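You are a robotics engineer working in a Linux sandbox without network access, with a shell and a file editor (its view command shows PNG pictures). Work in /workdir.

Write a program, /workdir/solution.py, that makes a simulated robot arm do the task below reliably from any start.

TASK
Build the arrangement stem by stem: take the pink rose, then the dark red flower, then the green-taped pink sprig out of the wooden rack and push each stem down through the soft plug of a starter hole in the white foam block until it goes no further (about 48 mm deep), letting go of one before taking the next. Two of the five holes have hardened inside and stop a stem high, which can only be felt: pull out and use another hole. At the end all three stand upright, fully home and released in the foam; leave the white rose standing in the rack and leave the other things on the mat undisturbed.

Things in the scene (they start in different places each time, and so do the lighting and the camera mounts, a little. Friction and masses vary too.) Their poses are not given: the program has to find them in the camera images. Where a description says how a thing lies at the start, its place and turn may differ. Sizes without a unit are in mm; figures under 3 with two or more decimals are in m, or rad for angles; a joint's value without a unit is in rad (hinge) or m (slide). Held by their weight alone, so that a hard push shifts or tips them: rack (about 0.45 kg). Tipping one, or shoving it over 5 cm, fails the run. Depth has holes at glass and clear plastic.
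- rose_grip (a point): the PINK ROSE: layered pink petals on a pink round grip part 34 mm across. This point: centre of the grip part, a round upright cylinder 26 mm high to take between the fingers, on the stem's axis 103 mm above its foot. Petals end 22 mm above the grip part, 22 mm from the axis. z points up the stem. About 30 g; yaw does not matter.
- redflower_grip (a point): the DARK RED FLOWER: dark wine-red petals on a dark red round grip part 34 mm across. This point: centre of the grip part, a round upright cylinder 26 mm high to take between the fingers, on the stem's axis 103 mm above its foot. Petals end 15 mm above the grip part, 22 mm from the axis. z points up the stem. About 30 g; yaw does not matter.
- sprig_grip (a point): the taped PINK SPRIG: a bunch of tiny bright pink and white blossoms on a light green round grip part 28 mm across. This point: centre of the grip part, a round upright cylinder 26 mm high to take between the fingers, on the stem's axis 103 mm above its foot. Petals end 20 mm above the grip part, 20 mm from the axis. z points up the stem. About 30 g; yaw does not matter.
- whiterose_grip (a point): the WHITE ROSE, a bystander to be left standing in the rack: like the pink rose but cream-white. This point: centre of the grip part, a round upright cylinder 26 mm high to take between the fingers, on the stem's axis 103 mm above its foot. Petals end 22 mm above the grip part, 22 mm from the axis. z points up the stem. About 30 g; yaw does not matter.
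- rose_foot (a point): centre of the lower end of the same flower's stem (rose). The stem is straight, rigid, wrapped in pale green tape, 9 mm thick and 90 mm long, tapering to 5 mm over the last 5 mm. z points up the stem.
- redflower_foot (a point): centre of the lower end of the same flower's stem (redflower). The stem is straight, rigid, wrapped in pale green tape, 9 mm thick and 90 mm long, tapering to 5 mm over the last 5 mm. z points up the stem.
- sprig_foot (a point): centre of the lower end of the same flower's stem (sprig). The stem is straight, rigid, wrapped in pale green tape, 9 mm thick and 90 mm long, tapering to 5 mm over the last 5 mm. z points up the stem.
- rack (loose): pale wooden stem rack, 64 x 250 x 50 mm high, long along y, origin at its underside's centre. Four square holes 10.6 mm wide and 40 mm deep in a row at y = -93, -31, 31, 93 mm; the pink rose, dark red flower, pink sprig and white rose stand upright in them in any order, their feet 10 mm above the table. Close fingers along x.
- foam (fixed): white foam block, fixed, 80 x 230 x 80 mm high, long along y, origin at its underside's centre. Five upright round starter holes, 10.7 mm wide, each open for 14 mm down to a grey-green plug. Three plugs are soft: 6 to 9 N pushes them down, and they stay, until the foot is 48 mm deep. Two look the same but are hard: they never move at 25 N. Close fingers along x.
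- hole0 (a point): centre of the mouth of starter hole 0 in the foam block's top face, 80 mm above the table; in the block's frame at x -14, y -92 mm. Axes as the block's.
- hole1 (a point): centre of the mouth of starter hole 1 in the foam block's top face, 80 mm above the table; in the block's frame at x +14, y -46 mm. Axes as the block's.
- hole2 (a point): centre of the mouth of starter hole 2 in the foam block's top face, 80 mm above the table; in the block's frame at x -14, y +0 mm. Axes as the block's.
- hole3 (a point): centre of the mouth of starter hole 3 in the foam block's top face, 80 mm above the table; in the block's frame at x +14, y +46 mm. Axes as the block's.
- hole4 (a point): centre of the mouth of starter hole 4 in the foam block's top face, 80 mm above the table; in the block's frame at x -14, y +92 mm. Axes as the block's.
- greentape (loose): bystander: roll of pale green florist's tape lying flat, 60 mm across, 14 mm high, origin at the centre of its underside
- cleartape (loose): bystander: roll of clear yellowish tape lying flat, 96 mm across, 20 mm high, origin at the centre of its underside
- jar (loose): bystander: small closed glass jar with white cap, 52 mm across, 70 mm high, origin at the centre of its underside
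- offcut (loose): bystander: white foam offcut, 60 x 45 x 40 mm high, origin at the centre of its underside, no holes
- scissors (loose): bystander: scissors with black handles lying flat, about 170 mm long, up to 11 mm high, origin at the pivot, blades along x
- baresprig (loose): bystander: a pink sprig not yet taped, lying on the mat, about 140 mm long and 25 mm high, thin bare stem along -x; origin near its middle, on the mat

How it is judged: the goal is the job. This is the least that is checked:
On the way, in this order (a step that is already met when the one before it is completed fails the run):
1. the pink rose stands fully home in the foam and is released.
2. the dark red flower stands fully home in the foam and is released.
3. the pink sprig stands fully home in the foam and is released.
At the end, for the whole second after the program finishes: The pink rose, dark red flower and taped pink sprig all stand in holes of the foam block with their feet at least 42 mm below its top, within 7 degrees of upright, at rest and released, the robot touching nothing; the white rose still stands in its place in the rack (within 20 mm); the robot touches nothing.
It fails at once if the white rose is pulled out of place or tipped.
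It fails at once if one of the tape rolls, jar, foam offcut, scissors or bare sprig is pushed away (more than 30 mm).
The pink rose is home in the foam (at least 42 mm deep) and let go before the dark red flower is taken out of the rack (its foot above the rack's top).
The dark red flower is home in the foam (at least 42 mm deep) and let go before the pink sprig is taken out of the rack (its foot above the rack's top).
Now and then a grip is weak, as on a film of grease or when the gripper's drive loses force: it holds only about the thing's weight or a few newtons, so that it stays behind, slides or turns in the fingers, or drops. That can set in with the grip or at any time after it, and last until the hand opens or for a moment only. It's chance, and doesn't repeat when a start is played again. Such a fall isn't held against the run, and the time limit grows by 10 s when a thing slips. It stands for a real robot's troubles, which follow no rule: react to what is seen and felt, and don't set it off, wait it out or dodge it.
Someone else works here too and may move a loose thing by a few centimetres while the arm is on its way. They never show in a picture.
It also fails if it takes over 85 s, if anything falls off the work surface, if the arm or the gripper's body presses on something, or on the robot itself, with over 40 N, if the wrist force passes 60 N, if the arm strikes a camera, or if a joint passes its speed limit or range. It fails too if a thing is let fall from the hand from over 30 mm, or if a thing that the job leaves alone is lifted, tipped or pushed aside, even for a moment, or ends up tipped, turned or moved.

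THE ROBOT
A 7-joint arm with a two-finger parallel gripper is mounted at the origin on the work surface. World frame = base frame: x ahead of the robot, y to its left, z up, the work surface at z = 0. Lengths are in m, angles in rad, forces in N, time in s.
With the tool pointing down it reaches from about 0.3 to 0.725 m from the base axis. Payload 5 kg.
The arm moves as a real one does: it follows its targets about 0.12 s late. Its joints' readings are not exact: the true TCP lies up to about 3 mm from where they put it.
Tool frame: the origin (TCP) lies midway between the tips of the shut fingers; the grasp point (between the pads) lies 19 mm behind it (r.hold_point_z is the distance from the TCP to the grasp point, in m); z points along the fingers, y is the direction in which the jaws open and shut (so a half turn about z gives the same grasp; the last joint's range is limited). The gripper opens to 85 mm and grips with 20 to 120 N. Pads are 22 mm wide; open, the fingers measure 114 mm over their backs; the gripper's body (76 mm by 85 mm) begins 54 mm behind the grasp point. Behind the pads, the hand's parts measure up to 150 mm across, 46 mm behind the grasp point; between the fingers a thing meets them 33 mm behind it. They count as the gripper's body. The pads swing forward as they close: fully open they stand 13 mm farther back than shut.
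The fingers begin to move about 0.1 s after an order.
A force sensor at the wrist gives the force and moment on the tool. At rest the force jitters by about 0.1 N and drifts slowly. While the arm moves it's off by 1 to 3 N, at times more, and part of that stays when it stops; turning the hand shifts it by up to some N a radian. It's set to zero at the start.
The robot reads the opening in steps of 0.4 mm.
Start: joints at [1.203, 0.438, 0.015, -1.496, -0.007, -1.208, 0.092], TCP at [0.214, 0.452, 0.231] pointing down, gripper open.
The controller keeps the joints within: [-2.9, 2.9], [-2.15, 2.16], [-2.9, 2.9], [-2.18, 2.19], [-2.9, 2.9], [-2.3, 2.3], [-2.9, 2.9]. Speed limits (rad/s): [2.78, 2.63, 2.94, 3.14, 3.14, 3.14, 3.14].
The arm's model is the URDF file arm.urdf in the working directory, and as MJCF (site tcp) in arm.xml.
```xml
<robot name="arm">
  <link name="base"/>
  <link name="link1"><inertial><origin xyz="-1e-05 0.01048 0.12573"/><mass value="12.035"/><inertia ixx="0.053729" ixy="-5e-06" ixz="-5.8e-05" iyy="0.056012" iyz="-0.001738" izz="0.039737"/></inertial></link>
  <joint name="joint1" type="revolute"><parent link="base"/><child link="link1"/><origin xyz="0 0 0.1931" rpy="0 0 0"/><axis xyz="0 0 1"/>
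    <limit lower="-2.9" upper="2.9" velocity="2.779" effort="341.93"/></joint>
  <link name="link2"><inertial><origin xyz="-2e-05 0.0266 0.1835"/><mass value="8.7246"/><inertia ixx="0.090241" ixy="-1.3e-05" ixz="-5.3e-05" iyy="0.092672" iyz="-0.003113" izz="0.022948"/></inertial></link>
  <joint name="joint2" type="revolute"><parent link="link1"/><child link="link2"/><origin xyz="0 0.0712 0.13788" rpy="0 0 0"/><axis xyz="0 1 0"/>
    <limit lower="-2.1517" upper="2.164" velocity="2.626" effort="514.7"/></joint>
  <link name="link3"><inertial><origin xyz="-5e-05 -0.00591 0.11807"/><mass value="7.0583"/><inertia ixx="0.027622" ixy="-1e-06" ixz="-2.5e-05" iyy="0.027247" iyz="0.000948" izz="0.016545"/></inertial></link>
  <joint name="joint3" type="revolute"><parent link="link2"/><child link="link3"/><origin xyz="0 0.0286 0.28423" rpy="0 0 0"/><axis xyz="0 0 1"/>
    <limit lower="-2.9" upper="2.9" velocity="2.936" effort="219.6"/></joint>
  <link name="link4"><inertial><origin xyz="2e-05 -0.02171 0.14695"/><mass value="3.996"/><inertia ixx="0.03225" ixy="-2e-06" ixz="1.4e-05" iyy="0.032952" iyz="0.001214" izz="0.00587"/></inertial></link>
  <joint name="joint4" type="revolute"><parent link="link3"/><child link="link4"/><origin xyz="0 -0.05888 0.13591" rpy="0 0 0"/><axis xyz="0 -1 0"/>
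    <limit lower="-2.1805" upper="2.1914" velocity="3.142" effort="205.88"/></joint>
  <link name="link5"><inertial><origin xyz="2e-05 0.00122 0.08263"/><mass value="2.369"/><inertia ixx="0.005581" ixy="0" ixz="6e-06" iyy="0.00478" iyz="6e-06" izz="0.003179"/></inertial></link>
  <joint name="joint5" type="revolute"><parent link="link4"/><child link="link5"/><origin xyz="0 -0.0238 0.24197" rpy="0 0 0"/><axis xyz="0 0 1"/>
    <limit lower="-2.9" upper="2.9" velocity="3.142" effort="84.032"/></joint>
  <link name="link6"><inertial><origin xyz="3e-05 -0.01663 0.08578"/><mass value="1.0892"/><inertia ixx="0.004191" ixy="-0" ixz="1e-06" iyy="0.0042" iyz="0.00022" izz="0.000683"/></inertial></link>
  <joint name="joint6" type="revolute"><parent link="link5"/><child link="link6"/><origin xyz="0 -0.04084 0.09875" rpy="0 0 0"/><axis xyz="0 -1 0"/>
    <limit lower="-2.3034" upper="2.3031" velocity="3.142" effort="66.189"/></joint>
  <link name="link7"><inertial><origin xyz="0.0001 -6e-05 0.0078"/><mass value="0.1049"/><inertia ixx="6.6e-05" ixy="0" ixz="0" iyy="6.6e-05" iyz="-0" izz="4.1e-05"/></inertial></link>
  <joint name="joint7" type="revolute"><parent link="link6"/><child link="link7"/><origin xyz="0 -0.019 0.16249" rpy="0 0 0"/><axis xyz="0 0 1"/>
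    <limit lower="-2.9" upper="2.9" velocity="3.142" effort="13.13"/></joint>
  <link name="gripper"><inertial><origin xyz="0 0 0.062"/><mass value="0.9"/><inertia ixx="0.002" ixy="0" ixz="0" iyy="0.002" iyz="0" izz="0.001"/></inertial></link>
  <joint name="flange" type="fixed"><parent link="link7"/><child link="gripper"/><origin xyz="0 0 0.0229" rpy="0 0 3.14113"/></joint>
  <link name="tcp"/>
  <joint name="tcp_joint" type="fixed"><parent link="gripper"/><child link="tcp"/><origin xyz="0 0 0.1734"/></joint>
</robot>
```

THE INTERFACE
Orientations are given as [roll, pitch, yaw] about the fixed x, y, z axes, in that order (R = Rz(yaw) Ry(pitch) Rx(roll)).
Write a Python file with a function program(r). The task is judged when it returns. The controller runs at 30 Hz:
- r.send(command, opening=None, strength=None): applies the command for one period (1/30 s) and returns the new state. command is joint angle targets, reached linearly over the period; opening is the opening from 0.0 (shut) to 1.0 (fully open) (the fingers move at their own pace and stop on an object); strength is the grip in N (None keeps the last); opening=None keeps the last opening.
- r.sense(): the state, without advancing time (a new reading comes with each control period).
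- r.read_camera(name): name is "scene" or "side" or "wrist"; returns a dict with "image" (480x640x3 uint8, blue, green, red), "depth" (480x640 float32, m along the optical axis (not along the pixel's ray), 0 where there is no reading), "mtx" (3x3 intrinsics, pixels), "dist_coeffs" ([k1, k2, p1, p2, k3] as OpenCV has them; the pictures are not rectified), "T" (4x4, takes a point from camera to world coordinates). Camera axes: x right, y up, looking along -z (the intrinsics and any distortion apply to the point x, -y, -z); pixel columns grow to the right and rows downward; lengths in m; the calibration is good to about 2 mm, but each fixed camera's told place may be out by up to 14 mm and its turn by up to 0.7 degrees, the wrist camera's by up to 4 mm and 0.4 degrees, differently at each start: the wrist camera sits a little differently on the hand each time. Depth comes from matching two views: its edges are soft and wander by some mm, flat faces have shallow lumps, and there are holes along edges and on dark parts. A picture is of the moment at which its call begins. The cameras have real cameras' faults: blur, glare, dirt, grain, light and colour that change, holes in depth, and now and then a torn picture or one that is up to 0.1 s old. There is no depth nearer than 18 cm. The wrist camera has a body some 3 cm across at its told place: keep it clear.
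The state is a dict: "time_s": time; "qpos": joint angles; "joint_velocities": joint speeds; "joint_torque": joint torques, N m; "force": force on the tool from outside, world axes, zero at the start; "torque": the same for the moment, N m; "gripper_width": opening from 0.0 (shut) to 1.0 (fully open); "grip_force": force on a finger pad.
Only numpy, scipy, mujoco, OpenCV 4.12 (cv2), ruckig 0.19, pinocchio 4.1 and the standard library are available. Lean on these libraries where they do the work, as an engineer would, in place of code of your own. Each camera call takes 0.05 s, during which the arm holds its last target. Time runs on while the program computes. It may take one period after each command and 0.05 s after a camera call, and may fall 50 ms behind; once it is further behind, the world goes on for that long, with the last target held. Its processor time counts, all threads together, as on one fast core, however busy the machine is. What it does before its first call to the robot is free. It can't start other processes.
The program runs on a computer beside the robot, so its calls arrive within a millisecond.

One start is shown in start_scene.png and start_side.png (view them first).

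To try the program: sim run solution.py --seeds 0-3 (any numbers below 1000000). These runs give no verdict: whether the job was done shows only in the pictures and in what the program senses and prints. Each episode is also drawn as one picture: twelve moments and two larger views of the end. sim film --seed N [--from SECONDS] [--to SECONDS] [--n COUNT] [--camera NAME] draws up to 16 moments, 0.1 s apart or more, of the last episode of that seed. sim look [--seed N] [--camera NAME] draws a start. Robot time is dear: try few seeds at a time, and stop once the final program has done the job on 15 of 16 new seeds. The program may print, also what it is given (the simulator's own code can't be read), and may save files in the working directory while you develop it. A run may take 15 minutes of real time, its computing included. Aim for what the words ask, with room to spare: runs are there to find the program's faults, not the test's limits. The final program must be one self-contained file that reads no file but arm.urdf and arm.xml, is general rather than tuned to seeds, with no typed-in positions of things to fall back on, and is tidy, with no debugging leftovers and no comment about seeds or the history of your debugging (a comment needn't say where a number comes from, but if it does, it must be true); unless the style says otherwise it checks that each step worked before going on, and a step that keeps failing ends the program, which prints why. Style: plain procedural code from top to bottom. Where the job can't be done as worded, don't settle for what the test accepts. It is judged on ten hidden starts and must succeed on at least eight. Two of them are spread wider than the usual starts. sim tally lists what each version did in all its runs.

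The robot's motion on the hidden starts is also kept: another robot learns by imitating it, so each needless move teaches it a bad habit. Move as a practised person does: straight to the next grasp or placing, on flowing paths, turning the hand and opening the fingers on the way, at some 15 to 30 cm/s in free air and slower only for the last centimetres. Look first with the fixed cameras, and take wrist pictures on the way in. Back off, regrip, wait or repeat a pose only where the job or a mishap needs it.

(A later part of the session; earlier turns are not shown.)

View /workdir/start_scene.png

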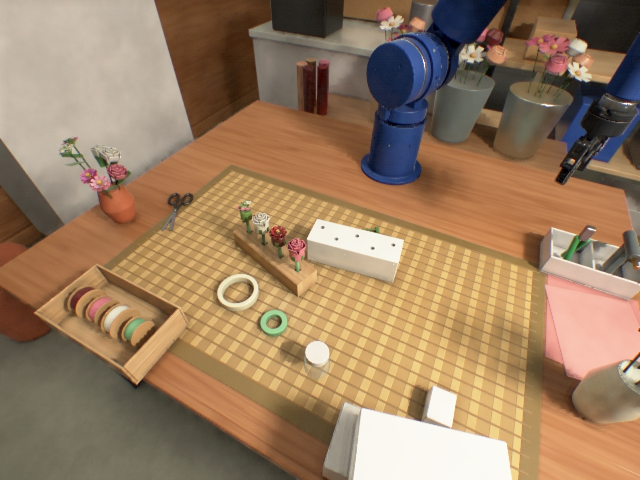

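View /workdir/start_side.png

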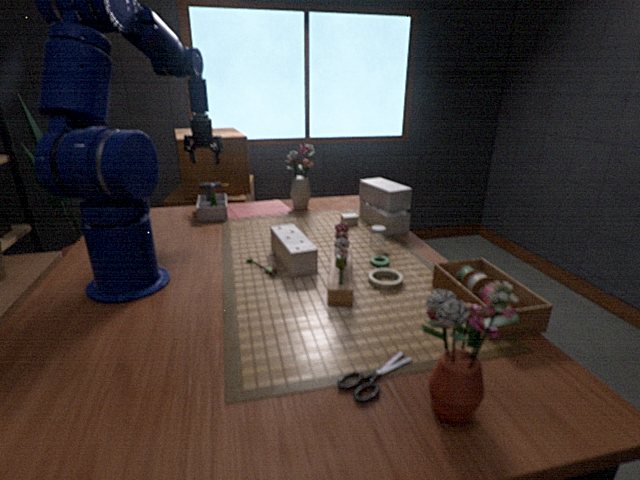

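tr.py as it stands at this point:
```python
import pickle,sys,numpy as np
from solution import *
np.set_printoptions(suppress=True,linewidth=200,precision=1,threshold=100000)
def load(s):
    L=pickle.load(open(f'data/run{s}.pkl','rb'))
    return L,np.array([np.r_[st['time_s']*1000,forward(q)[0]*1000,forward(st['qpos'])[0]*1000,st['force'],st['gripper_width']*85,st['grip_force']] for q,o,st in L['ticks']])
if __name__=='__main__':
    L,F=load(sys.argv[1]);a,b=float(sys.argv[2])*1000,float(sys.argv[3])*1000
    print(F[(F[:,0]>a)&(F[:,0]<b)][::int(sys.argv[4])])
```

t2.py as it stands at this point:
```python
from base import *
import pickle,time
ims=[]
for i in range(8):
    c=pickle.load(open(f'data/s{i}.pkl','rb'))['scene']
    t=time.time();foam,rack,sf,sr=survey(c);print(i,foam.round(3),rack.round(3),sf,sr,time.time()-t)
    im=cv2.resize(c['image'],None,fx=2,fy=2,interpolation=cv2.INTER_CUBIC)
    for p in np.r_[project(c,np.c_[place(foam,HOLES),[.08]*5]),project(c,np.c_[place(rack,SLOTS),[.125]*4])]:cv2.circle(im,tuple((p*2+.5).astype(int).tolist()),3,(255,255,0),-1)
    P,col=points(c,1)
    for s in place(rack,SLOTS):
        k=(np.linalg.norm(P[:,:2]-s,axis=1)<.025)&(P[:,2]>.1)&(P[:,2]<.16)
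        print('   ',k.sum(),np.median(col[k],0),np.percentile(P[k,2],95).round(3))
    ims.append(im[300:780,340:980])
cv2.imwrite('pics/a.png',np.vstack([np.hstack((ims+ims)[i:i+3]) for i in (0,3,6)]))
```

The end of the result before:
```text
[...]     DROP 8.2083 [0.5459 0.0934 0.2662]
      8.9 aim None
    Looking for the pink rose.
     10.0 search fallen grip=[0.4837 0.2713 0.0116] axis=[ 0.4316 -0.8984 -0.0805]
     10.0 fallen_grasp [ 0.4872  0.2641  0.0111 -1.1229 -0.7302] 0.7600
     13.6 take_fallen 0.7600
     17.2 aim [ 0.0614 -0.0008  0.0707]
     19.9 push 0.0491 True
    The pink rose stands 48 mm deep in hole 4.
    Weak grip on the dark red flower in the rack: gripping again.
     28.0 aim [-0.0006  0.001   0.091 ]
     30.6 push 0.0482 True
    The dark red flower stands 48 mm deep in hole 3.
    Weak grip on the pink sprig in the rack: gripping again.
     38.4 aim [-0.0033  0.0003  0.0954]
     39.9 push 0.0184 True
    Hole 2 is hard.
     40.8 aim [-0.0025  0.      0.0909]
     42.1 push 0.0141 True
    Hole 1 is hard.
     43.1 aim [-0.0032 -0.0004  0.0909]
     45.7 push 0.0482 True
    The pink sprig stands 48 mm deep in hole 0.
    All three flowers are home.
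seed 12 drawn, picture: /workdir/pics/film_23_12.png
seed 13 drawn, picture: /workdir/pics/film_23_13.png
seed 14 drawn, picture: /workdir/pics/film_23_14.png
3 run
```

```bash
cd /workdir; python tr.py 12 42.4 45.2 2; cat > t8.py <<'E'
from tr import *
np.set_printoptions(precision=1)
ims=[]
for s in sys.argv[1:]:
    L,F=load(s);C=L['calls']
    for i,(n,t0,t1,a,o) in enumerate(C):
        if n=='see_foam':
            sh,w=a;o=see_foam(sh,w);f=see_foot(sh);h=to_world(w.foam if o is None else o,w.holes[w.free[0]])
            print(s,round(t0,1),w.free[0],o is not None,h*1000,None if f is None else f*1000,sh['tcp']*1000)
            px=project(sh,[sh['tcp']+sh['rotation']@(FOOT_POINT if f is None else f),np.r_[h,.082]]);c=(px.mean(0)-50).astype(int)
            im=sh['image'][c[1]:c[1]+100,c[0]:c[0]+100];im=cv2.resize((im*(250/im.max())).astype(np.uint8),(300,300),interpolation=cv2.INTER_CUBIC)
            for p in px:cv2.circle(im,((p-c+.5)*3).astype(int).tolist(),2,(0,0,255),-1)
            ims.append(cv2.putText(im,f'{s} {t0:.1f}'+' nofoot'*(f is None)+' nofoam'*(o is None),(5,20),0,.6,(255,0,0),2))
ims=ims[:36];ims+=[ims[0]*0]*(-len(ims)%6)
cv2.imwrite('pics/a.png',np.vstack([np.hstack(ims[i:i+6]) for i in range(0,len(ims),6)]))
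E
python t8.py 12 14 8
```

View /workdir/pics/a.png

View /workdir/pics/film_23_12.png

View /workdir/pics/film_23_13.png

```text
[[42433.3   458.8   272.4   220.9   458.8   242.4   225.3     1.8     1.4     0.9    32.2    59.9]
 [42500.    459.2   280.9   220.4   459.3   258.2   225.      2.2     1.2    -0.1    32.2    59.9]
 [42566.7   460.6   286.3   217.5   459.6   270.5   224.3     1.7     3.9     1.1    32.2    59.9]
 [42633.3   459.2   286.3   212.2   460.4   279.1   222.6     2.6     1.8     0.4    32.2    59.9]
 [42750.    459.9   286.    210.    458.2   283.3   215.5     0.9     0.2    -0.7    32.2    59.9]
 [42816.7   460.2   285.    211.6   459.1   284.6   213.      2.8     0.6    -0.4    32.2    59.9]
 [42883.3   460.1   283.7   209.8   459.9   285.5   212.4     3.      0.8     0.3    32.2    59.9]
 [42950.    459.3   282.6   202.1   460.    285.5   211.2     2.4     1.3     0.3    32.2    59.9]
 [43016.7   459.    282.7   194.4   460.    284.9   208.4     3.4     0.8     0.8    32.2    59.9]
 [43083.3   458.9   283.    186.5   459.8   284.    202.9     1.7     0.1     0.8    32.2    59.9]
 [43150.    458.8   283.2   178.7   459.3   283.2   195.1     2.5    -0.4     1.     32.2    59.9]
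 [43216.7   458.7   283.4   172.4   458.9   282.8   186.2     2.      0.3    -0.5    32.2    59.9]
 [43283.3   458.7   283.6   169.3   458.5   282.5   177.6     2.     -0.3     0.1    32.2    59.9]
 [43350.    458.7   283.7   167.4   458.    282.1   171.1     2.3     0.4    -0.5    32.2    59.9]
 [43416.7   459.7   284.5   172.2   458.3   282.2   168.     -0.8     0.7    26.5    32.2    62.6]
 [43483.3   459.5   284.4   173.3   458.6   282.6   167.4     2.8     1.8     0.8    32.2    60.1]
 [43550.    459.4   284.3   178.5   458.4   283.    167.3     2.7     2.      0.     32.2    60.1]
 [43616.7   459.4   284.2   187.9   457.9   283.    168.1     2.8     2.6    -0.9    32.2    60.1]
 [43733.3   459.2   284.1   208.1   456.6   282.3   181.8     1.6     1.9     0.3    32.2    60.1]
 [43900.    459.2   284.1   218.8   459.    284.2   206.9     3.2     1.     -0.1    32.2    60. ]
 [43966.7   459.2   284.    221.4   459.2   284.4   213.3     2.4     1.      0.3    32.2    60. ]
 [44033.3   458.6   283.5   216.8   459.4   284.1   217.6     2.2     0.6     0.3    32.2    60. ]
 [44100.    458.6   283.4   210.7   459.7   284.2   218.8     1.6     0.9    -0.9    32.2    60. ]
 [44166.7   458.7   283.4   203.2   459.6   284.1   218.5     2.3     1.      0.5    32.2    60. ]
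 [44233.3   458.6   283.5   195.5   460.7   284.9   215.      3.2     0.1     0.8    32.2    60. ]
 [44300.    458.6   283.6   187.8   460.4   284.6   207.1     2.4     0.8     0.4    32.2    60. ]
 [44366.7   458.6   283.7   180.5   459.2   283.7   197.2     3.2    -0.3    -1.8    32.2    60. ]
 [44433.3   458.6   283.8   175.9   458.5   283.1   187.5     3.2     0.3    -1.2    32.2    60. ]
 [44500.    458.7   283.8   173.8   458.    282.7   179.6     2.6     0.8     0.5    32.2    60. ]
 [44566.7   458.7   283.8   171.9   457.9   282.6   174.6     2.4     0.9    -0.6    32.2    60. ]
 [44633.3   458.8   283.8   170.    458.4   283.    172.3     2.3     1.2    -0.     32.2    60. ]
 [44700.    458.8   283.9   168.1   459.1   283.5   171.3     2.5     1.2    -0.4    32.2    60. ]
 [44766.7   458.8   283.9   166.2   459.5   283.8   170.2     2.6     1.2     0.3    32.2    60. ]
 [44833.3   458.8   283.9   164.3   459.6   283.8   168.7     3.      1.2    -0.3    32.2    60. ]
 [44900.    458.9   283.9   163.3   459.5   283.7   166.6     1.6     2.2    -0.1    32.2    60. ]
 [44966.7   458.9   283.9   162.6   459.3   283.7   164.7     2.6     2.1     5.2    32.2    60.5]
 [45033.3   458.9   283.9   161.8   459.    284.    163.3     2.5     2.8     0.     32.2    60.4]
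 [45100.    458.9   283.9   161.    459.    284.    162.3     2.      2.9     0.8    32.2    60.4]
 [45166.7   458.9   284.    160.3   459.    284.1   161.6     1.8     2.6     0.8    32.2    60.4]]
12 29.5 4 True [440.4 336.3] [53.1  0.3 76.2] [439.8 337.8 220. ]
12 29.9 4 True [440.6 336.2] [53.6  0.2 76. ] [442.2 341.5 214.7]
12 30.8 4 True [439.7 336.1] None [441.  340.3 172.2]
12 30.9 4 True [439.8 336.7] None [439.5 339.  180.8]
12 31.0 4 True [440.6 336.9] [53.6  0.4 75.9] [441.5 339.9 195.2]
12 42.7 3 True [459.4 285.9] [-1.9 -0.4 91. ] [460.  281.5 220.8]
12 43.7 3 True [459.2 286.3] None [457.  282.4 170.2]
12 43.8 3 True [459.3 286.5] None [456.6 282.3 181.8]
12 43.9 3 True [459.7 286.1] [-2.4 -0.2 95.6] [458.6 283.8 195.6]
12 54.4 2 True [422.6 247.8] [ 0.2 -0.6 91. ] [425.5 242.5 220.4]
12 56.7 1 True [442.2 195.7] [-0.4 -0.6 91. ] [438.  196.9 215.7]
12 58.9 0 True [406.3 155.7] [-0.3 -1.  91. ] [408.4 160.5 216. ]
14 16.7 4 True [537.4 145.5] [61.5 -0.7 70.6] [536.2 150.5 219.9]
14 17.2 4 True [537.5 146.2] [61.4 -0.8 70.7] [534.3 154.4 213.2]
14 27.6 3 True [574.  107.9] [-1.2  1.2 91. ] [571.9 100.7 221.9]
14 28.0 3 True [574.  107.9] [-0.6  1.  91. ] [572.8 106.1 210.3]
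14 38.1 2 True [556.7  56.3] [-3.2 -0.1 95.5] [557.8  57.1 232.8]
14 38.4 2 True [557.1  56.4] [-3.3  0.3 95.4] [556.4  56.  211.4]
14 40.8 1 True [594.1  18.1] [-2.5  0.  90.9] [591.2  24.  224.7]
14 43.1 0 True [576.5 -32.8] [-3.2 -0.4 90.9] [578.4 -36.5 215.5]
8 10.3 4 True [465.3 357.8] [ 1.4  0.2 91. ] [475.7 355.5 226.3]
8 10.7 4 True [465.4 357.9] [  1.1   1.  100.3] [470.9 354.6 205.8]
8 10.9 4 True [465.4 357.9] [ 1.4 -0.  91. ] [464.3 359.3 210.2]
8 11.2 4 True [465.4 357.9] [ 1.3  0.1 91. ] [465.6 361.9 212.1]
8 13.4 3 True [501.1 317.4] [ 1.4  0.5 91. ] [498.9 320.3 212. ]
8 15.6 2 True [481.6 267.3] [ 0.9  0.3 91. ] [482.7 274.5 210.6]
8 25.4 1 True [517.1 227. ] [-0.4 -0.3 91. ] [516.6 222.1 226.6]
8 35.6 0 True [497.7 176. ] [ 2.8 -1.4 85.8] [497.2 174.7 224.5]
8 35.9 0 True [498.3 176.2] [ 1.7 -0.9 91. ] [497.5 176.6 209.7]
```

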